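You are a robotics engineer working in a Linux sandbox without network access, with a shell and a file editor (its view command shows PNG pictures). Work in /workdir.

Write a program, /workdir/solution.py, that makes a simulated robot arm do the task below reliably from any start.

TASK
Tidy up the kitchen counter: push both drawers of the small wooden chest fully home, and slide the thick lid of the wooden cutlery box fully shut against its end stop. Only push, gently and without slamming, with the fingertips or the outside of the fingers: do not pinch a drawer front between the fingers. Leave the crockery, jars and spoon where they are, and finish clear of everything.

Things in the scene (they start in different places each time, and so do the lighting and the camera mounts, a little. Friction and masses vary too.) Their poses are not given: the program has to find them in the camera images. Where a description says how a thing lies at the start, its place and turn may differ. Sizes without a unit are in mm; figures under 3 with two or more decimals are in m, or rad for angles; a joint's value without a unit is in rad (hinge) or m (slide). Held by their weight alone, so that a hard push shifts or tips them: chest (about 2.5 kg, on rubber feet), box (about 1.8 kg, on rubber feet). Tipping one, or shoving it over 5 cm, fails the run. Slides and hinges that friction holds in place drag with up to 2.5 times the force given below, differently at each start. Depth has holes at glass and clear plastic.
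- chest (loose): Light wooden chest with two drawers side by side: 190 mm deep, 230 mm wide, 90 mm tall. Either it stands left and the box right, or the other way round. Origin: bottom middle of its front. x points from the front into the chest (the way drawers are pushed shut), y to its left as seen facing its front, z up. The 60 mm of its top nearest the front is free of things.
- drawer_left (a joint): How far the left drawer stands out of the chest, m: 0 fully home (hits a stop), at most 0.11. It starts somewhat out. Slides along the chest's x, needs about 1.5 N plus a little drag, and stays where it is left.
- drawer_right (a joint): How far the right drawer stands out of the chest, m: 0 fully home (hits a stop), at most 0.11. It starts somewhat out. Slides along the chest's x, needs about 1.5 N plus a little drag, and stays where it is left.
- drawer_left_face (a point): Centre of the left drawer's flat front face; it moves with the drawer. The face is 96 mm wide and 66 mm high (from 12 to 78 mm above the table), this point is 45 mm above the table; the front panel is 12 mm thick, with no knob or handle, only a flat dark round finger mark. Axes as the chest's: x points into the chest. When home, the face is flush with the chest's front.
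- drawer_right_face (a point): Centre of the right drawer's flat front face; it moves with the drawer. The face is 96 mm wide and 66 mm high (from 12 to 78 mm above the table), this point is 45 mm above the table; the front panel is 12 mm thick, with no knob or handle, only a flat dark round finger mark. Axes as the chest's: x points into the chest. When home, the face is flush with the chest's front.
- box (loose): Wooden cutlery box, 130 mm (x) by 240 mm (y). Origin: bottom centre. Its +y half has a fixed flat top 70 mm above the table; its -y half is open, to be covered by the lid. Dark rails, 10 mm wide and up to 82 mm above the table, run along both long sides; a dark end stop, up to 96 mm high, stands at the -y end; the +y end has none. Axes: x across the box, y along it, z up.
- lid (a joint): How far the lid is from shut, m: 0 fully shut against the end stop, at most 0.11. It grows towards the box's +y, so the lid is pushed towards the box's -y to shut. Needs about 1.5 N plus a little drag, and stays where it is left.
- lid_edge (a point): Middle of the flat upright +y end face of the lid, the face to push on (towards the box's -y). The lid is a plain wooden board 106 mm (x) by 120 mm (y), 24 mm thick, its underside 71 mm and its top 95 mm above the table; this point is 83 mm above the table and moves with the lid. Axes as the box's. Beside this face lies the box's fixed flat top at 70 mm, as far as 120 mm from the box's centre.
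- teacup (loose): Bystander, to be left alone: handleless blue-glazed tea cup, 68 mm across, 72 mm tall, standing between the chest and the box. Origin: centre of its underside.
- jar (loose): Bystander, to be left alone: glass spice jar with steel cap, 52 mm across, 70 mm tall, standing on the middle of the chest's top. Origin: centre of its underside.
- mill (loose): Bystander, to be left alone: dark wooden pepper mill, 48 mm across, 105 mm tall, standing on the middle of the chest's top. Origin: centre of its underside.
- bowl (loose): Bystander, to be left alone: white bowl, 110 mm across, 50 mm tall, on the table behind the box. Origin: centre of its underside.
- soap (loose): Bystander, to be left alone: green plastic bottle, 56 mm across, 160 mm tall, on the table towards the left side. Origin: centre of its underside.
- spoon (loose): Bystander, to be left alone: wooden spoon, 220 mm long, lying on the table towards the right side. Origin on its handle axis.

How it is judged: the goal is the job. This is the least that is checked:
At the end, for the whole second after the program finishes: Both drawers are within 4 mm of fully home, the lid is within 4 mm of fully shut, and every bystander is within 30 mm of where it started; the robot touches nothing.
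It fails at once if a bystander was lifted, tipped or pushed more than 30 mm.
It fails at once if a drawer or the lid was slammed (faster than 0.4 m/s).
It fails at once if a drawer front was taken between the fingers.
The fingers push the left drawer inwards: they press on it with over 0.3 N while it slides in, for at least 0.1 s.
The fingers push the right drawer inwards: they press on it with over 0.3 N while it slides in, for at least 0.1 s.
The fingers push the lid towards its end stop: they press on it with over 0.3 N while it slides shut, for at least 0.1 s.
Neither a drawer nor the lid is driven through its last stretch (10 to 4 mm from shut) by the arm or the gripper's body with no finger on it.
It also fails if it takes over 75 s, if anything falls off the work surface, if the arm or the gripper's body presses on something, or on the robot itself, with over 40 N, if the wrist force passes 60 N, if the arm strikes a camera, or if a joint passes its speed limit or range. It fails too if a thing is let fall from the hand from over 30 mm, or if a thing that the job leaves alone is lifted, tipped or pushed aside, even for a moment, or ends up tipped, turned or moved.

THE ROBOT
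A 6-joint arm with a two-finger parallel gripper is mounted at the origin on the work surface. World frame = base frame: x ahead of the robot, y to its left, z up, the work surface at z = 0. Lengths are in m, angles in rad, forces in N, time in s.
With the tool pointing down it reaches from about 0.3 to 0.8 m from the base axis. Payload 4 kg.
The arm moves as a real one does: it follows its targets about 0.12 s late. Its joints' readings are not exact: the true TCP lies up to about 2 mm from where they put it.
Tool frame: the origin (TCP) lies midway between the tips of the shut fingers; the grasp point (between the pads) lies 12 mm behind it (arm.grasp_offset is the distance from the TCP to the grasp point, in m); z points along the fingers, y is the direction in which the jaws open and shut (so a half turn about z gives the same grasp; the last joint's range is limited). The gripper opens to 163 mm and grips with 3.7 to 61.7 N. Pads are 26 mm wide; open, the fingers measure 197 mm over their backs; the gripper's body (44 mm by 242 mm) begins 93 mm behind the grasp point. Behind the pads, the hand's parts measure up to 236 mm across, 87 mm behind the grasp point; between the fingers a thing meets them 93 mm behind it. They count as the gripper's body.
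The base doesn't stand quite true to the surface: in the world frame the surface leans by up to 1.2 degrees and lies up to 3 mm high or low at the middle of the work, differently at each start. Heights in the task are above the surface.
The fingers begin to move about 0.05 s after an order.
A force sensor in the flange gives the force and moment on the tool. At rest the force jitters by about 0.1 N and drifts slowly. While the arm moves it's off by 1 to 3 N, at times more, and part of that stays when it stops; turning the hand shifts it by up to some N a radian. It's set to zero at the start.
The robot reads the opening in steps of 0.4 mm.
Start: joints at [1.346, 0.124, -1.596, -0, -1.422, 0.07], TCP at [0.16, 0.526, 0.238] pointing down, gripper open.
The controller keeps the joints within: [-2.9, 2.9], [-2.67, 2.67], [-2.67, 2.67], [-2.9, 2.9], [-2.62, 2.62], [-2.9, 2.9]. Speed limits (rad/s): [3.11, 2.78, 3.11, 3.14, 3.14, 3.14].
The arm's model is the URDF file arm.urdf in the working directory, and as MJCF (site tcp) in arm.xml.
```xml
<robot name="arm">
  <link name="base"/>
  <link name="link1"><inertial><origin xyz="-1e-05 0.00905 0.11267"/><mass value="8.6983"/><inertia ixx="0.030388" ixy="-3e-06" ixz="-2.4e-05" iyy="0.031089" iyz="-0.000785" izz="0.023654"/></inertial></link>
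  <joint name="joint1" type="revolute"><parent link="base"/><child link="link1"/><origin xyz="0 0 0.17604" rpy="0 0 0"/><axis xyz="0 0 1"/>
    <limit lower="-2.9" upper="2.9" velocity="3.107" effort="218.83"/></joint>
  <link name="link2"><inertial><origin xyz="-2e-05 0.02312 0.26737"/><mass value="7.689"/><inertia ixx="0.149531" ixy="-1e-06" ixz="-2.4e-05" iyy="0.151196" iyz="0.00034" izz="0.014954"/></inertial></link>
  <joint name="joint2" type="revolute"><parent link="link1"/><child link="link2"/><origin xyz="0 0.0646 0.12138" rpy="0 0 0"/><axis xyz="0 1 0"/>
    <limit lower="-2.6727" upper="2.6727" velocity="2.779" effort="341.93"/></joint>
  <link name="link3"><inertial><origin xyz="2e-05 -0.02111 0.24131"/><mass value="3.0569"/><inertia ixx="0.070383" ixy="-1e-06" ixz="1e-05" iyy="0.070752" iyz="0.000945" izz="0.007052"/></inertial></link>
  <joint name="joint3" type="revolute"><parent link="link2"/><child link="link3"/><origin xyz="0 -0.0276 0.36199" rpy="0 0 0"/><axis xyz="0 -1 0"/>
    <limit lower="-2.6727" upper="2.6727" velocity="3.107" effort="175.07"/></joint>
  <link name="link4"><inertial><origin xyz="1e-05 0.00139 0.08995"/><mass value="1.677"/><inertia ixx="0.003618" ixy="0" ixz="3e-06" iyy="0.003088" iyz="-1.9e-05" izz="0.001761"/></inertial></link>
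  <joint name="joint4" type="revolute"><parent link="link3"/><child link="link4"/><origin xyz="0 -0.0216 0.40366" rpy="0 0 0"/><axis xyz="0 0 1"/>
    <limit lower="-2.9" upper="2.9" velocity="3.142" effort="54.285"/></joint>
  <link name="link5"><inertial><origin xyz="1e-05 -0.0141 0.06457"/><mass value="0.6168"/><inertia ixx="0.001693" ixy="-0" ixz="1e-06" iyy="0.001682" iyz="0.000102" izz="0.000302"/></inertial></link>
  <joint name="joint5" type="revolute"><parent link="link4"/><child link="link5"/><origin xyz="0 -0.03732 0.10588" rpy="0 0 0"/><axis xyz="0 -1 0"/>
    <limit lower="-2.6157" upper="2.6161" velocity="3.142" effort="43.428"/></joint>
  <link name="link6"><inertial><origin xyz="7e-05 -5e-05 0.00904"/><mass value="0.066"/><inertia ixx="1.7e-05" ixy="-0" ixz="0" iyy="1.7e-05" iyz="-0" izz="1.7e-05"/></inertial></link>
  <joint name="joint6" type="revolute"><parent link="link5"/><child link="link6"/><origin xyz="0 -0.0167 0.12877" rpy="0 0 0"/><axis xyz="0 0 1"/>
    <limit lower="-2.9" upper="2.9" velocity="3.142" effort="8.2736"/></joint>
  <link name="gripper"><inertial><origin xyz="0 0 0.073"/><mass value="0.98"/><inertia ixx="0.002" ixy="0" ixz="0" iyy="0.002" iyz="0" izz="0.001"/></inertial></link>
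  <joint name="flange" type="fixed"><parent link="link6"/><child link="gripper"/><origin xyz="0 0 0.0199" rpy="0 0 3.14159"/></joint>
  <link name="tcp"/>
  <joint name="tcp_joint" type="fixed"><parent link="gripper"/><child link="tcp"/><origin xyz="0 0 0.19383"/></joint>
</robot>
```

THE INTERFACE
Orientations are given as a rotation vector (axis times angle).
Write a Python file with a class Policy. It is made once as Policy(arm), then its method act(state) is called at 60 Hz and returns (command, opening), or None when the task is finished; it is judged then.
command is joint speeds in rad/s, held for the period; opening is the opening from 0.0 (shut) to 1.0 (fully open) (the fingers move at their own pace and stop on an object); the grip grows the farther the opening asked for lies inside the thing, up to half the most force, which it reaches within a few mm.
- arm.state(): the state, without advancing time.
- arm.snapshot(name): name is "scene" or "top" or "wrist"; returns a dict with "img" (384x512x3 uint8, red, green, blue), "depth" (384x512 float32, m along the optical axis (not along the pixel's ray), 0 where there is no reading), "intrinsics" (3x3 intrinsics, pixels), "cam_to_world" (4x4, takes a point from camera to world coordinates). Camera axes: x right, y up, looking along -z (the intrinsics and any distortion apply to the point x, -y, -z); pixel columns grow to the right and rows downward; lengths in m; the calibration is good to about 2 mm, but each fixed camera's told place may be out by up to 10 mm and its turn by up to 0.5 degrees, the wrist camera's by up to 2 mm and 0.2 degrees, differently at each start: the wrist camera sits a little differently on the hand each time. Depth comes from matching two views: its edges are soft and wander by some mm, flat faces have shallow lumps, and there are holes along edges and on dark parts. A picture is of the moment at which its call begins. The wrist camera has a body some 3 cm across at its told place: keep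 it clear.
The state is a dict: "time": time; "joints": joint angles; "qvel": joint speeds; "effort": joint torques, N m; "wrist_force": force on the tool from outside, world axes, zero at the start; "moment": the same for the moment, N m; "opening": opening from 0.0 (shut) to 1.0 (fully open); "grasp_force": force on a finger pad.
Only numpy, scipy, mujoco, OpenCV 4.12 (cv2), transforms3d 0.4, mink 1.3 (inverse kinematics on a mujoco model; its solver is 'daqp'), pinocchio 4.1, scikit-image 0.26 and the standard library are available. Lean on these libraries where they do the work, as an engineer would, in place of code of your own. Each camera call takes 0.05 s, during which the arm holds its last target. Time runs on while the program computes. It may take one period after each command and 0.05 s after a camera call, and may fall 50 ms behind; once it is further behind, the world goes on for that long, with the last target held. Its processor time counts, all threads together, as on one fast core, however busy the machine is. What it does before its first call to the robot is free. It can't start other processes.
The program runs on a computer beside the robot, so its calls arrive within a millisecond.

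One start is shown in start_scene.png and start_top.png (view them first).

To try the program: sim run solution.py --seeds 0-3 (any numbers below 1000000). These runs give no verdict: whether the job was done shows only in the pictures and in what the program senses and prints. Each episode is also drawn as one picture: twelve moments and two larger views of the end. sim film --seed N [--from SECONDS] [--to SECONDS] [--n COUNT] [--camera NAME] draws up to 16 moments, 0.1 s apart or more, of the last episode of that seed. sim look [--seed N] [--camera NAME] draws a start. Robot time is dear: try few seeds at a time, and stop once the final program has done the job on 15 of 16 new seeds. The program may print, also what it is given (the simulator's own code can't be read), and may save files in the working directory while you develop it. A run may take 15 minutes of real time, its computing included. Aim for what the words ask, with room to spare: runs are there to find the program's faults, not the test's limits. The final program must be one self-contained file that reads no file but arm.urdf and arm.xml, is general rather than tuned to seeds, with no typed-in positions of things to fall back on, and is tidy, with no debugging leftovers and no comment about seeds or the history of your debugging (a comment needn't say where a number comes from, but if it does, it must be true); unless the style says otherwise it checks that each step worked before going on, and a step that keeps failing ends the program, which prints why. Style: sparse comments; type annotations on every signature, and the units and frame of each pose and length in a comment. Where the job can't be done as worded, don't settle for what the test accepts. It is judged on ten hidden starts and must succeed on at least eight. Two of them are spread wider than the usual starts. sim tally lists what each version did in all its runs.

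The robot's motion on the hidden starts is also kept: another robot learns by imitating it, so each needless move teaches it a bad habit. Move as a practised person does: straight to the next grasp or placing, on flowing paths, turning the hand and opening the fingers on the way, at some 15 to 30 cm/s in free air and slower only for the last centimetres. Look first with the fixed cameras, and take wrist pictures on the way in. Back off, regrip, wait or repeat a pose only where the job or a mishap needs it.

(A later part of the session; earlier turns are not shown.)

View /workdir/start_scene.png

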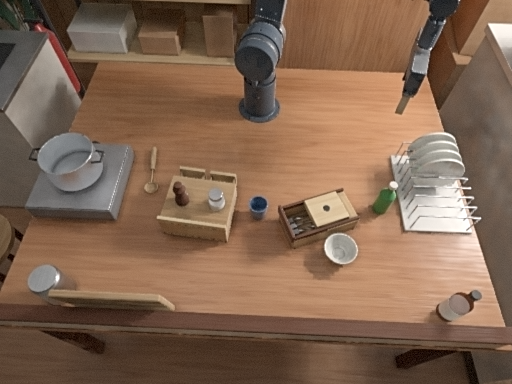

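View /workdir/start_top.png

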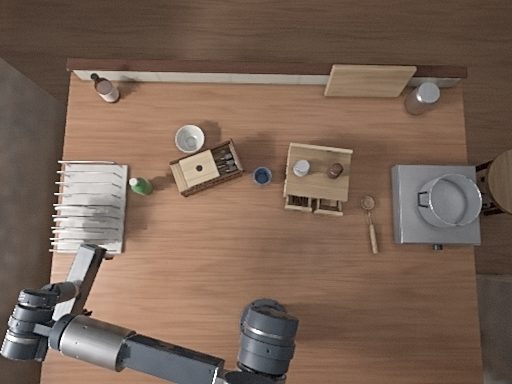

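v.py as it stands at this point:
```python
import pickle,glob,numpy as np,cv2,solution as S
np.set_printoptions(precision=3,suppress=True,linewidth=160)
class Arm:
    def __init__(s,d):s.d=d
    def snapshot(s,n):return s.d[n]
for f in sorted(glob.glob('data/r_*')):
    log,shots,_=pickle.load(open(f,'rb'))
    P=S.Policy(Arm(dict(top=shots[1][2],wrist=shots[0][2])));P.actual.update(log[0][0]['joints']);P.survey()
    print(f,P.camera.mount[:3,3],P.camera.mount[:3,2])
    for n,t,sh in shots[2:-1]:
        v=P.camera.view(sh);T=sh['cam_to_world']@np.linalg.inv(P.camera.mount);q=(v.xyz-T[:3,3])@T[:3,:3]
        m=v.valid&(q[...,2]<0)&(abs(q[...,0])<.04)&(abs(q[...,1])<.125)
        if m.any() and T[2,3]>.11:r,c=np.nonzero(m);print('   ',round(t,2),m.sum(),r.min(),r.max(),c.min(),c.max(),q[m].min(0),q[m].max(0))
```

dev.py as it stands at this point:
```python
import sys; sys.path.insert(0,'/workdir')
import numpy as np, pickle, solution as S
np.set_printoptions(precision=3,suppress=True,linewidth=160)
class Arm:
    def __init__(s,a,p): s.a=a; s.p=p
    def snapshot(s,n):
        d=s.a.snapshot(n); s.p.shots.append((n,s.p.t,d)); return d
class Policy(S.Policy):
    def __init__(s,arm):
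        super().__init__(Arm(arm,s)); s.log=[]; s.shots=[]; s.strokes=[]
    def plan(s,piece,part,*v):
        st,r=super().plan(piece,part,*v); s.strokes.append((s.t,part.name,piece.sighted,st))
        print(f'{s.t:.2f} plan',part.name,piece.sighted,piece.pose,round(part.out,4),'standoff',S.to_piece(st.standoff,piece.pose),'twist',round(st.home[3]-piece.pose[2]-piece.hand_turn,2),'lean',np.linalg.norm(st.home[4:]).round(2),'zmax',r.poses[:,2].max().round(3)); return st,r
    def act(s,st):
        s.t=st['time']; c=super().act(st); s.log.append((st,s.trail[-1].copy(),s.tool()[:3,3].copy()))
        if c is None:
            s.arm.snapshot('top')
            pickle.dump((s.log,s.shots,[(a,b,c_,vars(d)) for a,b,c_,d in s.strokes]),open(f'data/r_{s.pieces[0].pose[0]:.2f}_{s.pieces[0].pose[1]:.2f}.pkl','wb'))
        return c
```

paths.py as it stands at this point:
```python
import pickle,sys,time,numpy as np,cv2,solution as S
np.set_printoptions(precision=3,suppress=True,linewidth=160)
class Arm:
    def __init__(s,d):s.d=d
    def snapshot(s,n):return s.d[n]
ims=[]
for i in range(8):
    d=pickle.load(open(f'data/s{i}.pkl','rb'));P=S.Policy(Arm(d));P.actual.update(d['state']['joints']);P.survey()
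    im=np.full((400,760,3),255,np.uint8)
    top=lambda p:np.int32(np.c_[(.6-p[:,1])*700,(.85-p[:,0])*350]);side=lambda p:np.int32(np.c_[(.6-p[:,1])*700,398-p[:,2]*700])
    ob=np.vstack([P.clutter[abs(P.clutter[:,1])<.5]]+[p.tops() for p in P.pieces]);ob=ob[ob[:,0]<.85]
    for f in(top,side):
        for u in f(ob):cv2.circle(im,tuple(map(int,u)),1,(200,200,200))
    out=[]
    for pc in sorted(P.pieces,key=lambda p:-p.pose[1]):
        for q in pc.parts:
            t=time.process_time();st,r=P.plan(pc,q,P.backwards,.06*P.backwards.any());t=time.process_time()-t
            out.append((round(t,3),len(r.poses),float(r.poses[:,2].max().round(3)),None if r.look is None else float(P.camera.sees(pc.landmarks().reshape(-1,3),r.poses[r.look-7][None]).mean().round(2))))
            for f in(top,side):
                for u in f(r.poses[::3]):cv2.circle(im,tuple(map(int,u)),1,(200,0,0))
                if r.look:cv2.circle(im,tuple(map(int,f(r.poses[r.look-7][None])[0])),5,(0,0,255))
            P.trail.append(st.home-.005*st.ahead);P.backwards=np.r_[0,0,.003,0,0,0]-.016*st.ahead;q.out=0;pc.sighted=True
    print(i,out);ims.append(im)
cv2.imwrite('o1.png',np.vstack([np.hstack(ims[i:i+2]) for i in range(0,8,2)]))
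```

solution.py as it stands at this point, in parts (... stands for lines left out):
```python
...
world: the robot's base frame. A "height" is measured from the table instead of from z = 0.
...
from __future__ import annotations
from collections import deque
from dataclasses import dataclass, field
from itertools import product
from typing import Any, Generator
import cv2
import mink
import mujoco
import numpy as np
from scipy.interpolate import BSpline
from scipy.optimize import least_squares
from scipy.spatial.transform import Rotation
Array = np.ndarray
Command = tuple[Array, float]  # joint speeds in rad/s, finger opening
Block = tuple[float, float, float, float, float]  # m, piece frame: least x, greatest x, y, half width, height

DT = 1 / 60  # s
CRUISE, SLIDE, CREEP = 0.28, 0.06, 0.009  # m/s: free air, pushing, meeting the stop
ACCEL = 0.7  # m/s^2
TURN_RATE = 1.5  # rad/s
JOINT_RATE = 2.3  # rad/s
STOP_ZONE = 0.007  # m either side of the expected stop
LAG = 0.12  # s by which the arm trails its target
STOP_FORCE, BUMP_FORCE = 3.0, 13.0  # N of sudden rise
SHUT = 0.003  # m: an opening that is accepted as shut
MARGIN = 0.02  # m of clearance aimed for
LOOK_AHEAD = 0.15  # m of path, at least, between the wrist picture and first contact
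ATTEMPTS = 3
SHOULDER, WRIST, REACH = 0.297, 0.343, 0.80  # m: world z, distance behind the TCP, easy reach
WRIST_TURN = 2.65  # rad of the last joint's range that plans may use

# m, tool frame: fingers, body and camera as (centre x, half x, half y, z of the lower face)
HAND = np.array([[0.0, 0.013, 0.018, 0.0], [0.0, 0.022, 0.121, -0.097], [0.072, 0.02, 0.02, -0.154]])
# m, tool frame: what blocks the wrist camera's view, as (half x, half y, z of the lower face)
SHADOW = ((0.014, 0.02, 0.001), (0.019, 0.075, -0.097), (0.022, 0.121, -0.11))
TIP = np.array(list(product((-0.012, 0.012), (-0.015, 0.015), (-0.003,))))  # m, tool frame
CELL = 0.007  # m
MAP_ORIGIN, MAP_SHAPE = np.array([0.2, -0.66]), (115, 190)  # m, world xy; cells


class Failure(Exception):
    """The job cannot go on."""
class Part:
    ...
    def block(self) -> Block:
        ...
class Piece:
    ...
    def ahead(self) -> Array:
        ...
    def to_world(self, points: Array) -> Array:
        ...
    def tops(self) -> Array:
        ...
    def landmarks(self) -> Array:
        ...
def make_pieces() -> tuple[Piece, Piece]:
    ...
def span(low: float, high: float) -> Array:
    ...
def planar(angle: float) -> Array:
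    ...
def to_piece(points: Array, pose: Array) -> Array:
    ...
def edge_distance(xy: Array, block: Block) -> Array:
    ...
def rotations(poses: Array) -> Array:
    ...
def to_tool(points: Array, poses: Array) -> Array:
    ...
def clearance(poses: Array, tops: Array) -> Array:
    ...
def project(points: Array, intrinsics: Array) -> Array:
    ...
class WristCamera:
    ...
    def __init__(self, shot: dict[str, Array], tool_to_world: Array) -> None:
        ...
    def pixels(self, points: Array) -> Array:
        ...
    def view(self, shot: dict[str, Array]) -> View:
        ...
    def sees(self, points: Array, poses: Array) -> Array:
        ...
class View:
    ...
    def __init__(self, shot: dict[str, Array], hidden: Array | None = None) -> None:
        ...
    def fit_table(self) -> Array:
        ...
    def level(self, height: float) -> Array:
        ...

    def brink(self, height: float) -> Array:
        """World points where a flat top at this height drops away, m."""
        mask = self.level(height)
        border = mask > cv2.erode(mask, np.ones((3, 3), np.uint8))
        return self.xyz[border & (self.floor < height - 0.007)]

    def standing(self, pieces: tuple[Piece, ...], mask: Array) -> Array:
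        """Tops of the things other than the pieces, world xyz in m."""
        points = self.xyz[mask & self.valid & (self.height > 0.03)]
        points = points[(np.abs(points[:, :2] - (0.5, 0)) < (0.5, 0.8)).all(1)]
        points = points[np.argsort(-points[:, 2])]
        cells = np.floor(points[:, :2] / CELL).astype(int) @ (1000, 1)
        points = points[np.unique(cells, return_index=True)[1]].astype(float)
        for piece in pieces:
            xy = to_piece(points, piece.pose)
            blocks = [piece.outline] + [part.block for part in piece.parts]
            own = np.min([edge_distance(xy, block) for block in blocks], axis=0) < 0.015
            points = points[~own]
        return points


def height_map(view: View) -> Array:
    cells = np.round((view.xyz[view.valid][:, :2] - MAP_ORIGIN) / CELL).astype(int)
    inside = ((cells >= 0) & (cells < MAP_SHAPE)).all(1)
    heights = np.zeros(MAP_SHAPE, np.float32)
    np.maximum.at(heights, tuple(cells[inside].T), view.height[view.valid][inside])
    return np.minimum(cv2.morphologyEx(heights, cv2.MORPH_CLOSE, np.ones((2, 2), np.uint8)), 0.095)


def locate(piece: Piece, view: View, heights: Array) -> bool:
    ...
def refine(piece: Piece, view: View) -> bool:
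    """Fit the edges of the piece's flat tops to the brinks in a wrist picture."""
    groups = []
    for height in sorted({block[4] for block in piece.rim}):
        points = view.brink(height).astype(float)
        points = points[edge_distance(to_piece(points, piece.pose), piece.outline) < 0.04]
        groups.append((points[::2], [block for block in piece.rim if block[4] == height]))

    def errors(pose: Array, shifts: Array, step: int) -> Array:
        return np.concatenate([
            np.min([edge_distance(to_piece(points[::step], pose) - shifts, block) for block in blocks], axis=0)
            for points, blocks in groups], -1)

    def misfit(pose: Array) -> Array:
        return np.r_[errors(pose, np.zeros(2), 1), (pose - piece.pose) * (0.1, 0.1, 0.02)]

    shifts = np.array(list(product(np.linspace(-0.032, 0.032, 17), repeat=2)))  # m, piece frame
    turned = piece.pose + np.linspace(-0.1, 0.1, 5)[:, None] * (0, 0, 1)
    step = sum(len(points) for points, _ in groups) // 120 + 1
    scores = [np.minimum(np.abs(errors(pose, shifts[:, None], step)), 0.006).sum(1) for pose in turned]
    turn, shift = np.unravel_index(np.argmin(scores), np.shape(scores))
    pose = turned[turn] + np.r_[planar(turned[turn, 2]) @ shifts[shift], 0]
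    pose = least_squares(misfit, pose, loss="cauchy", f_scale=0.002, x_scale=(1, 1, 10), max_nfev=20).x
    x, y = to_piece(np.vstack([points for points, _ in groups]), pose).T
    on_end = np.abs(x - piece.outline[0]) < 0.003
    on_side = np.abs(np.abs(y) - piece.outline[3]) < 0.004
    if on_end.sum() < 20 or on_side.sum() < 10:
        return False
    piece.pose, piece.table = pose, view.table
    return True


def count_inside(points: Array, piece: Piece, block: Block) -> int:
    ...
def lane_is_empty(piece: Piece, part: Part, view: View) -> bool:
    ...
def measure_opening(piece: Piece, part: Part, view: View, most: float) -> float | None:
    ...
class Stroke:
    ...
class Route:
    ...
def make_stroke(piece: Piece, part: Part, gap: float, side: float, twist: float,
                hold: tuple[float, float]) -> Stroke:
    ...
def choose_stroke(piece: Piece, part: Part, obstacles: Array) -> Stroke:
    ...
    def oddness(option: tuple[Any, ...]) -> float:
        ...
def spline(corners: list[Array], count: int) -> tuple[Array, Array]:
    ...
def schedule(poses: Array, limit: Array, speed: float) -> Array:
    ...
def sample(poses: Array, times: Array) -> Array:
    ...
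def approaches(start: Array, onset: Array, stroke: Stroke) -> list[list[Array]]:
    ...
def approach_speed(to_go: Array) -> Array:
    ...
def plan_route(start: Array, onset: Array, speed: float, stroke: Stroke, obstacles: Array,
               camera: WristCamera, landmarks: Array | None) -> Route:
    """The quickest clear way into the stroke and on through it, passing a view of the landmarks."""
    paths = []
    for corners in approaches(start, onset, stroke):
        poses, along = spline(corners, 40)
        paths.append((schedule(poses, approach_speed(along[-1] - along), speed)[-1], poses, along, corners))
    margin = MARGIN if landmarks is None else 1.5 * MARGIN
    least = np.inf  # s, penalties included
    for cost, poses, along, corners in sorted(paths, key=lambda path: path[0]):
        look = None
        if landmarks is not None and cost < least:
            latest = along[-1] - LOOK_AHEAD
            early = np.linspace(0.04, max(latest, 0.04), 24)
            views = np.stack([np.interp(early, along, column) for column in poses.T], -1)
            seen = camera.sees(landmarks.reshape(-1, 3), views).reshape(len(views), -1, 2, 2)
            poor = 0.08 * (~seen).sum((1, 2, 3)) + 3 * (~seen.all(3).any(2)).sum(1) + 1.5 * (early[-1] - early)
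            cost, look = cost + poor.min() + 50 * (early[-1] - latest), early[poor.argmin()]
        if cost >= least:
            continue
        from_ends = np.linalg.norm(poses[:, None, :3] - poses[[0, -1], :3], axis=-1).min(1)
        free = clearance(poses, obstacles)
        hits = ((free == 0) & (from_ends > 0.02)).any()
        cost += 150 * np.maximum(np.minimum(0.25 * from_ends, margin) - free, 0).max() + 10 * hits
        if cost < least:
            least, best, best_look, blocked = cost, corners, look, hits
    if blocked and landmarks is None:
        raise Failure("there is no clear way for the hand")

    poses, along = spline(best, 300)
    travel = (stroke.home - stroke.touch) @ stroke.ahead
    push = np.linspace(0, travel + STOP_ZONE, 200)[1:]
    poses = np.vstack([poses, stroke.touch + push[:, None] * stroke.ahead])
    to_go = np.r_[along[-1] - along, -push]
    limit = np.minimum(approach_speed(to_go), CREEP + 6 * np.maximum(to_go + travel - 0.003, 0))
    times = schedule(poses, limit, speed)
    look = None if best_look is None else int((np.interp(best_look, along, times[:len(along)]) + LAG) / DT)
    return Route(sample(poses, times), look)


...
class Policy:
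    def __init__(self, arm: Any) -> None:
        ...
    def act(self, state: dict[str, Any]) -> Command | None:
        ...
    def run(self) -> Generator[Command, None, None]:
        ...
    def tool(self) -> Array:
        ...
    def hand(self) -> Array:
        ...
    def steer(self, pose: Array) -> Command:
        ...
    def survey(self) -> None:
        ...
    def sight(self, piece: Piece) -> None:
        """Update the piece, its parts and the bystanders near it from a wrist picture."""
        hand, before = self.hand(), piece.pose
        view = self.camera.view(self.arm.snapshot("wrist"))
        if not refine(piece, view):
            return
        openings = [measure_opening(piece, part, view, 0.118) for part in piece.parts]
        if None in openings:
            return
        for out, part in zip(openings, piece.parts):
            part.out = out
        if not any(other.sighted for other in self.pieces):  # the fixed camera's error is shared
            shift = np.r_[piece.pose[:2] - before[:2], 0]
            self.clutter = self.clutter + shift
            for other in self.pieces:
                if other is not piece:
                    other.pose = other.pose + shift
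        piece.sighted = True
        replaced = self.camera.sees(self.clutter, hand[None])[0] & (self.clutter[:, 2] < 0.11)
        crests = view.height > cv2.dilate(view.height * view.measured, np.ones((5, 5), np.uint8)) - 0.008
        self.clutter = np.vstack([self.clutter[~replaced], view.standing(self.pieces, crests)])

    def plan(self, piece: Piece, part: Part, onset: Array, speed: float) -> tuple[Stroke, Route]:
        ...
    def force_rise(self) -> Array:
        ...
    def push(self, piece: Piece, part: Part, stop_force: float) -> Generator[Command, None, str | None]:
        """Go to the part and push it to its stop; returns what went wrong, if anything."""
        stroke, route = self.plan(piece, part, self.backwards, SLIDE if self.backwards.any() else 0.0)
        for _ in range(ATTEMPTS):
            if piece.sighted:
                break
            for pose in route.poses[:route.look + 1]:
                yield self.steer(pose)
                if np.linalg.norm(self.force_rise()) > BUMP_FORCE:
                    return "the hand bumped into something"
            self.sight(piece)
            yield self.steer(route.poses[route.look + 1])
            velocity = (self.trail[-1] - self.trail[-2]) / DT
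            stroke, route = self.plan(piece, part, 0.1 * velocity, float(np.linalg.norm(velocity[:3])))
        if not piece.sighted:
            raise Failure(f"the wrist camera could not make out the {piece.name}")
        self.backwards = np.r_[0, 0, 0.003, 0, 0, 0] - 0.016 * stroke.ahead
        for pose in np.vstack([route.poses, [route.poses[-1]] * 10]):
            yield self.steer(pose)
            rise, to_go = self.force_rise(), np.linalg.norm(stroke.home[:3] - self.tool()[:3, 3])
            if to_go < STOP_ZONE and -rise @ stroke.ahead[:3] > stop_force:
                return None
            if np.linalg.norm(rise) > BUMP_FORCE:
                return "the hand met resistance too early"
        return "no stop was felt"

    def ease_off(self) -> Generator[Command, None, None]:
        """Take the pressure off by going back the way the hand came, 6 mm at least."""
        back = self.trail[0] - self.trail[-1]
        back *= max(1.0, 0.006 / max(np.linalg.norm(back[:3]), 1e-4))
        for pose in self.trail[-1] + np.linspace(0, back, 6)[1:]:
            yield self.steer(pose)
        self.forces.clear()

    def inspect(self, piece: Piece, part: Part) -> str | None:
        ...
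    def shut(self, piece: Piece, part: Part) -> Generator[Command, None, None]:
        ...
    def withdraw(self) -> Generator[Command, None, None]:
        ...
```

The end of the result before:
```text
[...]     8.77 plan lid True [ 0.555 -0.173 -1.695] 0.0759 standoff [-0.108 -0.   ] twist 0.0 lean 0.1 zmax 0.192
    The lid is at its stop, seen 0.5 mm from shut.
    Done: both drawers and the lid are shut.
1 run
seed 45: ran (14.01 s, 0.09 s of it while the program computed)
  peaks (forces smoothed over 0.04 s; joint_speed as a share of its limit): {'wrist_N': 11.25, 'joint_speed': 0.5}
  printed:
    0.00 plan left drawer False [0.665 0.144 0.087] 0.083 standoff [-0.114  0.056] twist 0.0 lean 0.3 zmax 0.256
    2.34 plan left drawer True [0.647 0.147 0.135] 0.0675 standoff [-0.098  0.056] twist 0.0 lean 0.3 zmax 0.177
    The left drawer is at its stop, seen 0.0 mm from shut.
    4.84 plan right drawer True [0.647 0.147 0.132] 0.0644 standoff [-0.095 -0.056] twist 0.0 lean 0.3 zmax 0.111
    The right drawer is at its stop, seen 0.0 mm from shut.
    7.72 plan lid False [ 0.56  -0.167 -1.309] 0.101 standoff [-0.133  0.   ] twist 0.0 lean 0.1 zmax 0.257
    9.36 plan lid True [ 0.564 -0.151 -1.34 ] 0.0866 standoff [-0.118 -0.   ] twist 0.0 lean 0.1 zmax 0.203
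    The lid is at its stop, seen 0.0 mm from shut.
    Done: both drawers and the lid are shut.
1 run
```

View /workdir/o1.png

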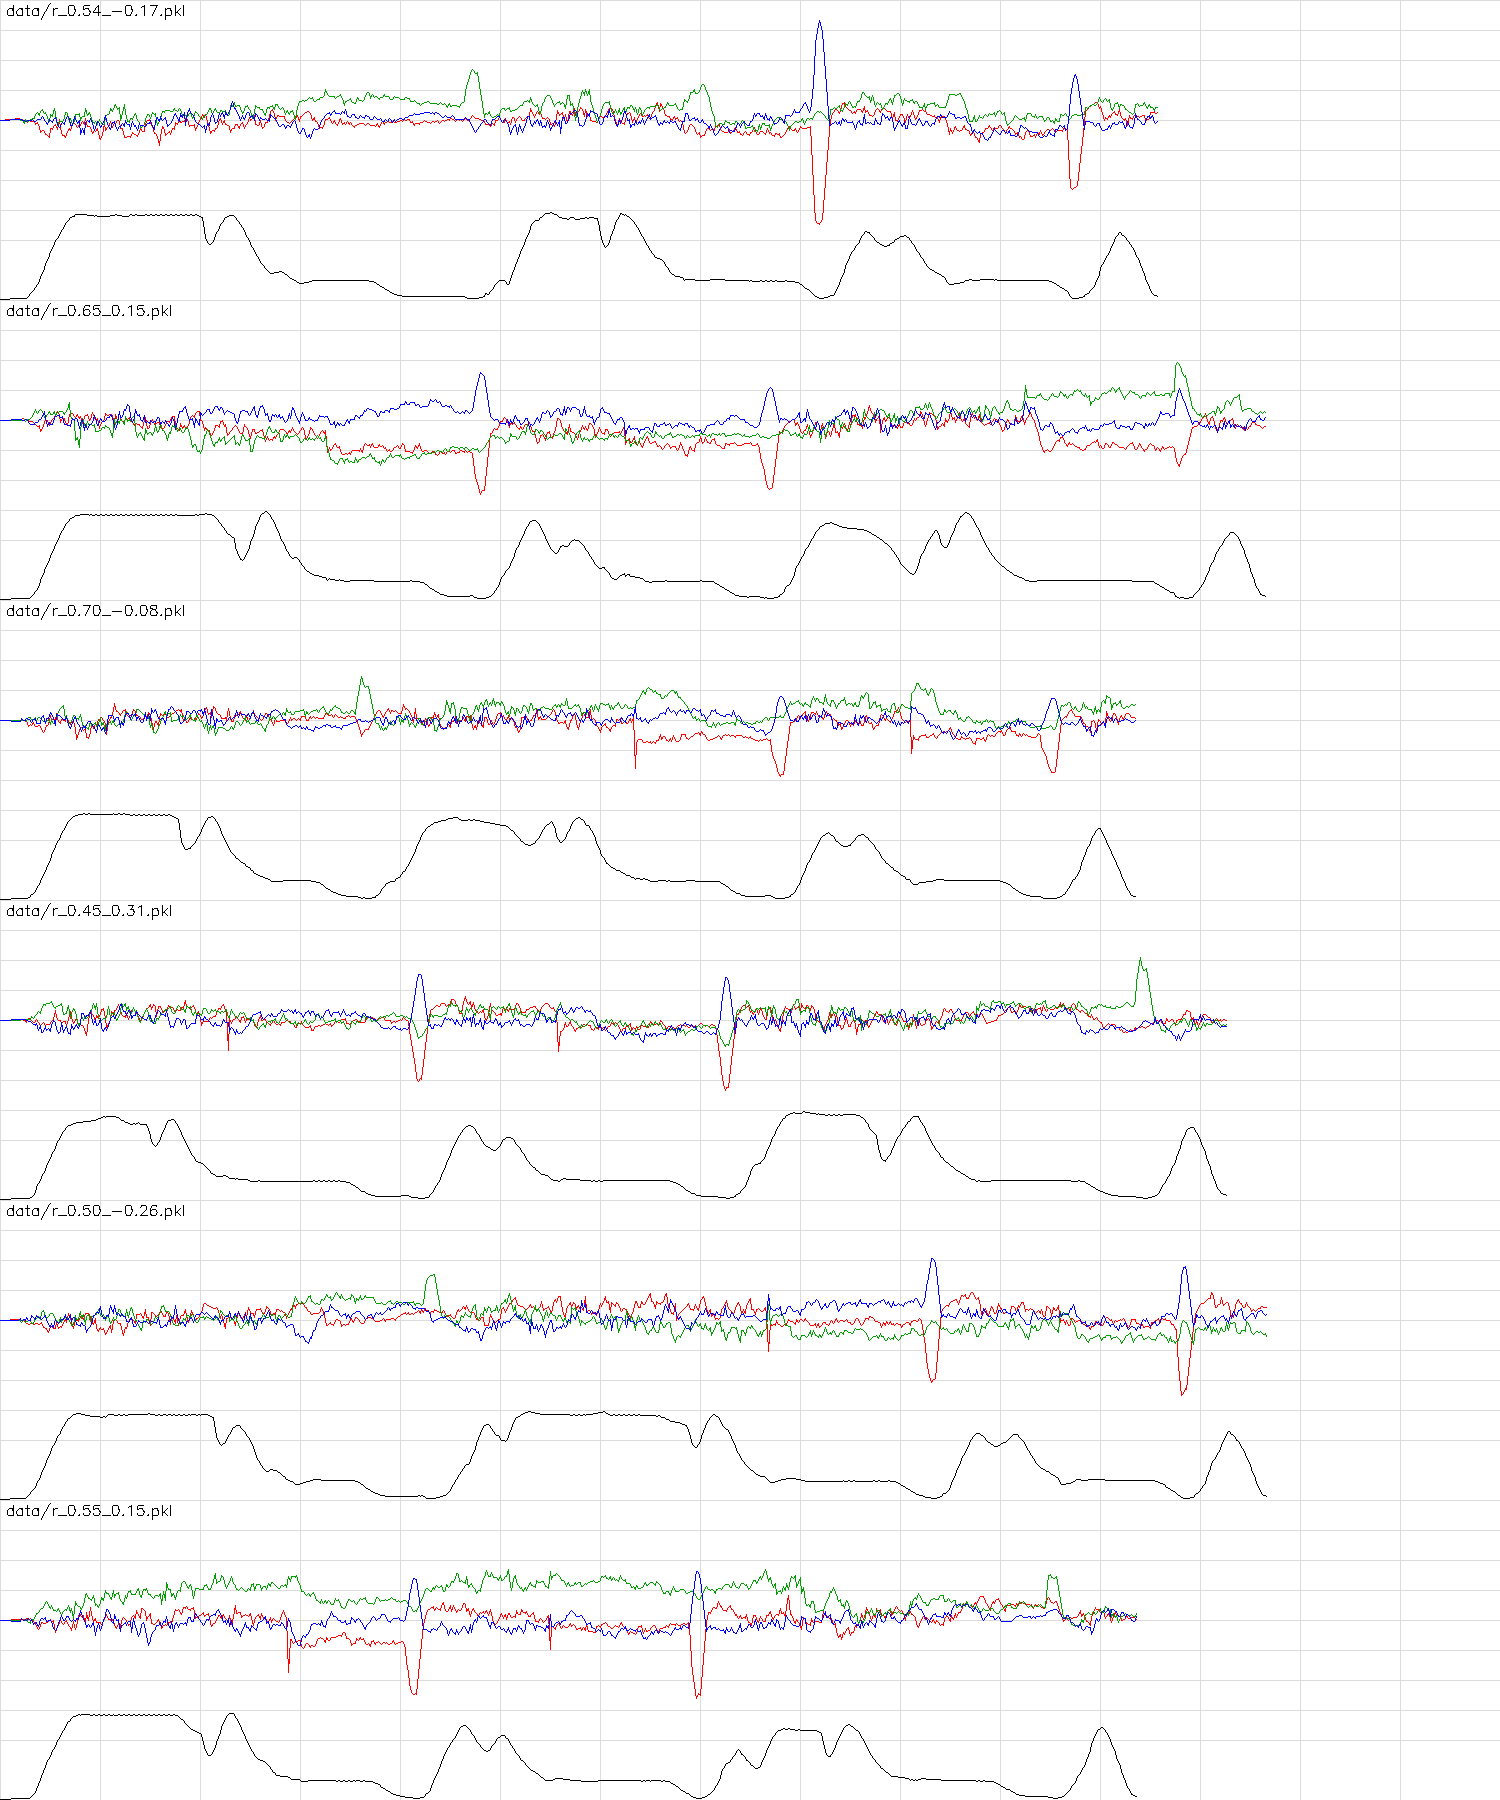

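```bash
cd /workdir; cat > v.py <<'E'
import pickle,glob,numpy as np,cv2,solution as S
np.set_printoptions(precision=1,suppress=True,linewidth=160)
class Arm:
    def __init__(s,d):s.d=d
    def snapshot(s,n):return s.d[n]
base=S.height_map
def variant(th):
    def hm(v):
        keep=v.valid.copy();v.valid=keep&(v.height>cv2.dilate(v.height*keep,np.ones((3,3),np.uint8))-th);h=base(v);v.valid=keep;return h
    return hm
E={}
for f in sorted(glob.glob('data/r_*')):
    log,shots,strokes=pickle.load(open(f,'rb'))
    if len(shots)!=8:continue
    t=np.array([l[0]['time'] for l in log]);e=[]
    fin=[s for s in strokes if s[2]]
    for t0,n,_,st in fin:
        tt=min(s[1] for s in shots if s[1]>t0+.2);x=log[np.searchsorted(t,tt)][2];e.append((n[:3],round(float((x-st['home'][:3])@st['ahead'][:3]*1e3),1)))
    print(f,e)
    S.height_map=base
    P=S.Policy(Arm(dict(top=shots[1][2],wrist=shots[0][2])));P.actual.update(log[0][0]['joints']);P.survey()
    lidfirst=strokes[0][1]=='lid';truth=[]
    for p,k in zip(P.pieces,(4,2) if lidfirst else (2,5)):
        v=P.camera.view(shots[k][2]);assert S.refine(p,v);truth.append((p.pose.copy(),[S.measure_opening(p,q,v,.118) for q in p.parts]))
    for name,hm in(('base',base),('.02',variant(.02)),('.012',variant(.012))):
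        S.height_map=hm;P=S.Policy(Arm(dict(top=shots[1][2],wrist=shots[0][2])));P.actual.update(log[0][0]['joints']);P.survey()
        r=np.concatenate([np.r_[p.pose-a,np.array([q.out for q in p.parts])-o] for p,(a,o) in zip(P.pieces,truth)])*1e3
        E.setdefault(name,[]).append(np.r_[r,r[:2]-r[5:7]])
for k,v in E.items():print(k,np.mean(v,0),np.std(v,0),np.abs(v).max(0),sep='\n')
E
python v.py
```

```text
data/r_0.45_0.31.pkl [('lef', 0.5), ('rig', -1.2), ('lid', -1.1)]
data/r_0.50_-0.26.pkl [('lid', 0.2), ('lef', -3.3), ('rig', -4.1)]
data/r_0.54_-0.17.pkl [('lid', 1.9), ('lef', -4.0), ('rig', -3.8)]
data/r_0.55_0.15.pkl [('lef', -2.5), ('rig', -3.8), ('lid', -1.0)]
data/r_0.57_0.30.pkl [('lef', 1.2), ('rig', -0.6), ('lid', -1.3)]
data/r_0.57_0.33.pkl [('lef', -0.4), ('rig', -2.7), ('lid', -1.6)]
data/r_0.58_0.09.pkl [('lef', -1.2), ('rig', -2.7), ('lid', -1.6)]
data/r_0.60_-0.27.pkl [('lid', -2.1), ('lef', -1.5), ('rig', -2.2)]
data/r_0.61_-0.14.pkl [('lid', -0.4), ('lef', -2.4), ('rig', -1.4)]
data/r_0.63_0.16.pkl [('lef', -0.5), ('rig', -1.1), ('lid', -3.4)]
data/r_0.65_0.15.pkl [('lef', -1.1), ('rig', -1.6), ('lid', -3.7)]
data/r_0.70_-0.08.pkl [('lid', -2.1), ('lef', -1.2), ('rig', -2.4)]
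base
[ 13.2   5.6 -27.7  15.8  11.9   5.9  -4.9  -1.5  14.6   7.2  10.4]
[ 7.2  9.8 31.5  5.3  3.4  7.5  9.1 50.8  5.1  4.6  5.8]
[ 25.4  22.9  98.7  28.2  18.6  14.9  18.7 123.9  21.2  14.6  20.8]
.02
[ 10.2   4.8 -13.1  12.    8.7   5.4  -3.7 -16.1  13.9   4.8   8.5]
[ 8.7  9.6 28.1  4.4  4.7  7.4  8.2 33.2  4.7  5.4  4.5]
[25.4 22.9 57.3 22.2 16.7 14.9 15.6 74.  20.9 13.2 20.5]
.012
[  9.8   4.1  -5.8   5.3   2.7   4.8  -3.1 -16.1  12.9   5.    7.2]
[ 8.8 11.2 40.4  9.9 10.4  6.8  8.1 35.   4.6  5.1  6.9]
[25.4 22.9 98.7 22.2 20.4 14.3 15.6 74.  20.9 13.2 20.8]
```

```bash
cd /workdir; cat > edit5.py <<'E'
exec(open('edit1.py').read().split('R("0.28')[0])
R("product((-0.012, 0.012), (-0.015, 0.015), (-0.003,))))  # m, tool frame","product((-0.0135, 0.0135), (-0.015, 0.015), (-0.003,))))  # m, tool frame: corners")
R("STOP_ZONE = 0.007","STOP_ZONE = 0.009")
R("to_go + travel - 0.003,","to_go + travel - 0.0035,")
R("np.linspace(-0.032, 0.032, 17)","np.linspace(-0.04, 0.04, 21)")
R("np.linspace(-0.1, 0.1, 5)","np.linspace(-0.12, 0.12, 5)")
R("    def standing(",'''    def crests(self, drop: float, size: int) -> Array:
        """Mask of the pixels less than drop (m) below any within size pixels: not the smear at edges."""
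        highest = cv2.dilate(self.height * self.measured, np.ones((size, size), np.uint8))
        return self.valid & (self.height > highest - drop)

    def standing(''')
R("""        crests = view.height > cv2.dilate(view.height * view.measured, np.ones((5, 5), np.uint8)) - 0.008
""","")
R("view.standing(self.pieces, crests)","view.standing(self.pieces, view.crests(0.008, 5))")
R("""    cells = np.round((view.xyz[view.valid][:, :2]""","""    \"\"\"Heights in m on the world grid of CELL.\"\"\"
    crests = view.crests(0.02, 3)
    cells = np.round((view.xyz[crests][:, :2]""")
R("view.height[view.valid][inside]","view.height[crests][inside]")
between("            rise, to_go = self.force_rise()","    def ease_off","""            rise, offset = self.force_rise(), stroke.home[:3] - self.tool()[:3, 3]
            to_go = offset @ stroke.ahead[:3]
            if np.linalg.norm(offset - to_go * stroke.ahead[:3]) < 0.006:
                part.out = float(np.clip(to_go, 0, part.out))
            if np.linalg.norm(offset) < STOP_ZONE and -rise @ stroke.ahead[:3] > stop_force:
                return None
            if np.linalg.norm(rise) > BUMP_FORCE:
                return "the hand met resistance too early"
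        return "no stop was felt"

""")
open('solution.py','w').write(s)
E
python edit5.py; export OMP_NUM_THREADS=1 OPENBLAS_NUM_THREADS=1
cat > stress.py <<'E'
import pickle,glob,time,numpy as np,cv2,solution as S
np.set_printoptions(precision=3,suppress=True,linewidth=160)
class Arm:
    def __init__(s,d):s.d=d
    def snapshot(s,n):return s.d[n]
mm=cv2.minMaxLoc;L=[]
def spy(e):r=mm(e);L.append(r[0]);return r
cv2.minMaxLoc=spy
for i in range(8):
  d=pickle.load(open(f'data/s{i}.pkl','rb'));o=[]
  for n in('top','scene'):
    v=S.View(d[n]);h=S.height_map(v)
    for p in S.make_pieces():L.clear();S.locate(p,v,h);o.append(min(L)**.5)
  print('match',np.array(o))
cv2.minMaxLoc=mm
rng=np.random.default_rng(1);ring=lambda c,r,z:np.c_[c[0]+r*np.cos(a:=np.linspace(0,6.28,30)),c[1]+r*np.sin(a),a*0+z]
n=0;worst=np.zeros(5);fails=0
while n<150:
    P=S.Policy(Arm(d));P.actual.update(d['state']['joints']);P.target.update(d['state']['joints']);P.trail.append(P.hand());P.camera=S.WristCamera(d['wrist'],P.tool())
    ch,bx=P.pieces;sg=rng.choice([-1,1])
    ch.pose=np.r_[rng.uniform(.43,.74),sg*rng.uniform(.06,.38),rng.uniform(-.4,.4)];bx.pose=np.r_[rng.uniform(.47,.70),-sg*rng.uniform(.1,.37),-np.pi/2+rng.uniform(-.75,.75)]
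    for p in P.pieces:
        for q in p.parts:q.out=rng.uniform(.025,.105)
    cup=np.r_[rng.uniform(.42,.7),rng.uniform(-.15,.15)];soap=np.r_[rng.uniform(.4,.55),rng.uniform(.4,.5)]
    A,B=ch.tops()[:,:2],bx.tops()[:,:2];dist=lambda X,c:np.linalg.norm(X-c,axis=1).min()
    if np.linalg.norm(A[::3,None]-B[::3],axis=-1).min()<.035 or min(dist(A,cup),dist(B,cup)+.02)<.072 or min(dist(A,soap),dist(B,soap))<.06:continue
    n+=1;P.clutter=np.vstack([ring(cup,.034,.072),ring(soap,.028,.125),ring(soap,.014,.16)])
    def sight(pc):pc.sighted=True;pc.pose=pc.pose+rng.uniform(-1,1,3)*[.0,.0,.0]
    P.sight=sight;P.inspect=lambda a,b:None;P.survey=lambda:None
    pl=P.plan;cur={};T=[]
    def plan(*a):
        t=time.process_time();st,r=pl(*a);T.append(time.process_time()-t);cur['s']=st;return st,r
    P.plan=plan;P.force_rise=lambda:-5*cur['s'].ahead[:3]*(np.linalg.norm(P.tool()[:3,3]-cur['s'].home[:3])<.001)
    import io,contextlib;buf=io.StringIO();err=0;qm=0;vm=0;poses=[]
    with contextlib.redirect_stdout(buf):
        while (c:=P.act(dict(joints=P.target.q,wrist_force=np.zeros(3)))) is not None:
            err=max(err,np.linalg.norm(P.target.get_transform_frame_to_world('tcp','site').translation()-P.trail[-1][:3]));qm=max(qm,abs(P.target.q[5]));vm=max(vm,abs(c[0]).max());poses.append(P.trail[-1])
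    cl=S.clearance(np.array(poses[::3]),P.clutter).min();w=np.r_[err,qm,vm,max(T),-cl];worst=np.maximum(worst,w)
    txt=buf.getvalue()
    if 'Done' not in txt or 'not shut' in txt or err>.003 or cl<.006 or max(T)>.1:print(n,ch.pose,bx.pose,w,txt.splitlines()[-1],'not shut' in txt)
print(worst)
E
python stress.py
cat > fault.py <<'E'
import sys; sys.path.insert(0,'/workdir')
import dev, numpy as np
class Policy(dev.Policy):
    done=set()
    def sight(s,piece):
        super().sight(piece)
        if piece.name not in s.done and piece.sighted:
            s.done.add(piece.name); piece.pose=piece.pose-np.r_[piece.ahead*0.017,0]
E
sim run fault.py --seeds 7
```

```text
match [0.026 0.026 0.027 0.032]
match [0.025 0.025 0.029 0.029]
match [0.026 0.029 0.027 0.031]
match [0.027 0.028 0.024 0.03 ]
match [0.024 0.028 0.027 0.031]
match [0.025 0.029 0.028 0.03 ]
match [0.023 0.025 0.025 0.028]
match [0.025 0.028 0.026 0.032]
22 [ 0.467  0.129 -0.09 ] [ 0.673 -0.19  -1.626] [ 0.     1.63   1.815  0.1   -0.078] Done: both drawers and the lid are shut. False
[0.    2.503 2.19  0.1   0.   ]
seed 7: ran (19.69 s, 0.07 s of it while the program computed)
  peaks (forces smoothed over 0.04 s; joint_speed as a share of its limit): {'wrist_N': 14.47, 'joint_speed': 0.4}
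  printed:
    0.00 plan lid False [ 0.613  0.32  -1.484] 0.062 standoff [-0.095 -0.   ] twist 0.0 lean 0.1 zmax 0.241
    1.71 plan lid True [ 0.602  0.34  -1.441] 0.0518 standoff [-0.085  0.015] twist 0.0 lean 0.1 zmax 0.207
    The lid is not shut yet: no stop was felt.
    5.31 plan lid False [ 0.602  0.34  -1.441] 0.0 standoff [-0.033  0.   ] twist 0.0 lean 0.1 zmax 0.176
    5.81 plan lid True [ 0.605  0.322 -1.421] 0.008 standoff [-0.041 -0.   ] twist 0.0 lean 0.1 zmax 0.163
    The lid is at its stop, seen 0.3 mm from shut.
    7.53 plan left drawer False [ 0.59  -0.128 -0.087] 0.059 standoff [-0.091  0.056] twist 0.0 lean 0.3 zmax 0.149
    9.24 plan left drawer True [ 0.567 -0.112 -0.096] 0.0546 standoff [-0.087  0.056] twist 0.0 lean 0.3 zmax 0.124
    The left drawer is not shut yet: no stop was felt.
    12.66 plan left drawer False [ 0.567 -0.112 -0.096] 0.0 standoff [-0.032  0.056] twist 0.0 lean 0.3 zmax 0.146
    13.14 plan left drawer True [ 0.583 -0.115 -0.095] 0.0072 standoff [-0.039  0.056] twist 0.0 lean 0.3 zmax 0.129
    The left drawer is at its stop, seen 0.0 mm from shut.
    14.97 plan right drawer True [ 0.583 -0.114 -0.099] 0.0462 standoff [-0.078 -0.056] twist 0.0 lean 0.3 zmax 0.058
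    The right drawer is at its stop, seen 0.0 mm from shut.
    Done: both drawers and the lid are shut.
seed 7 drawn, picture: /workdir/pics/film_28_7.png
1 run
```

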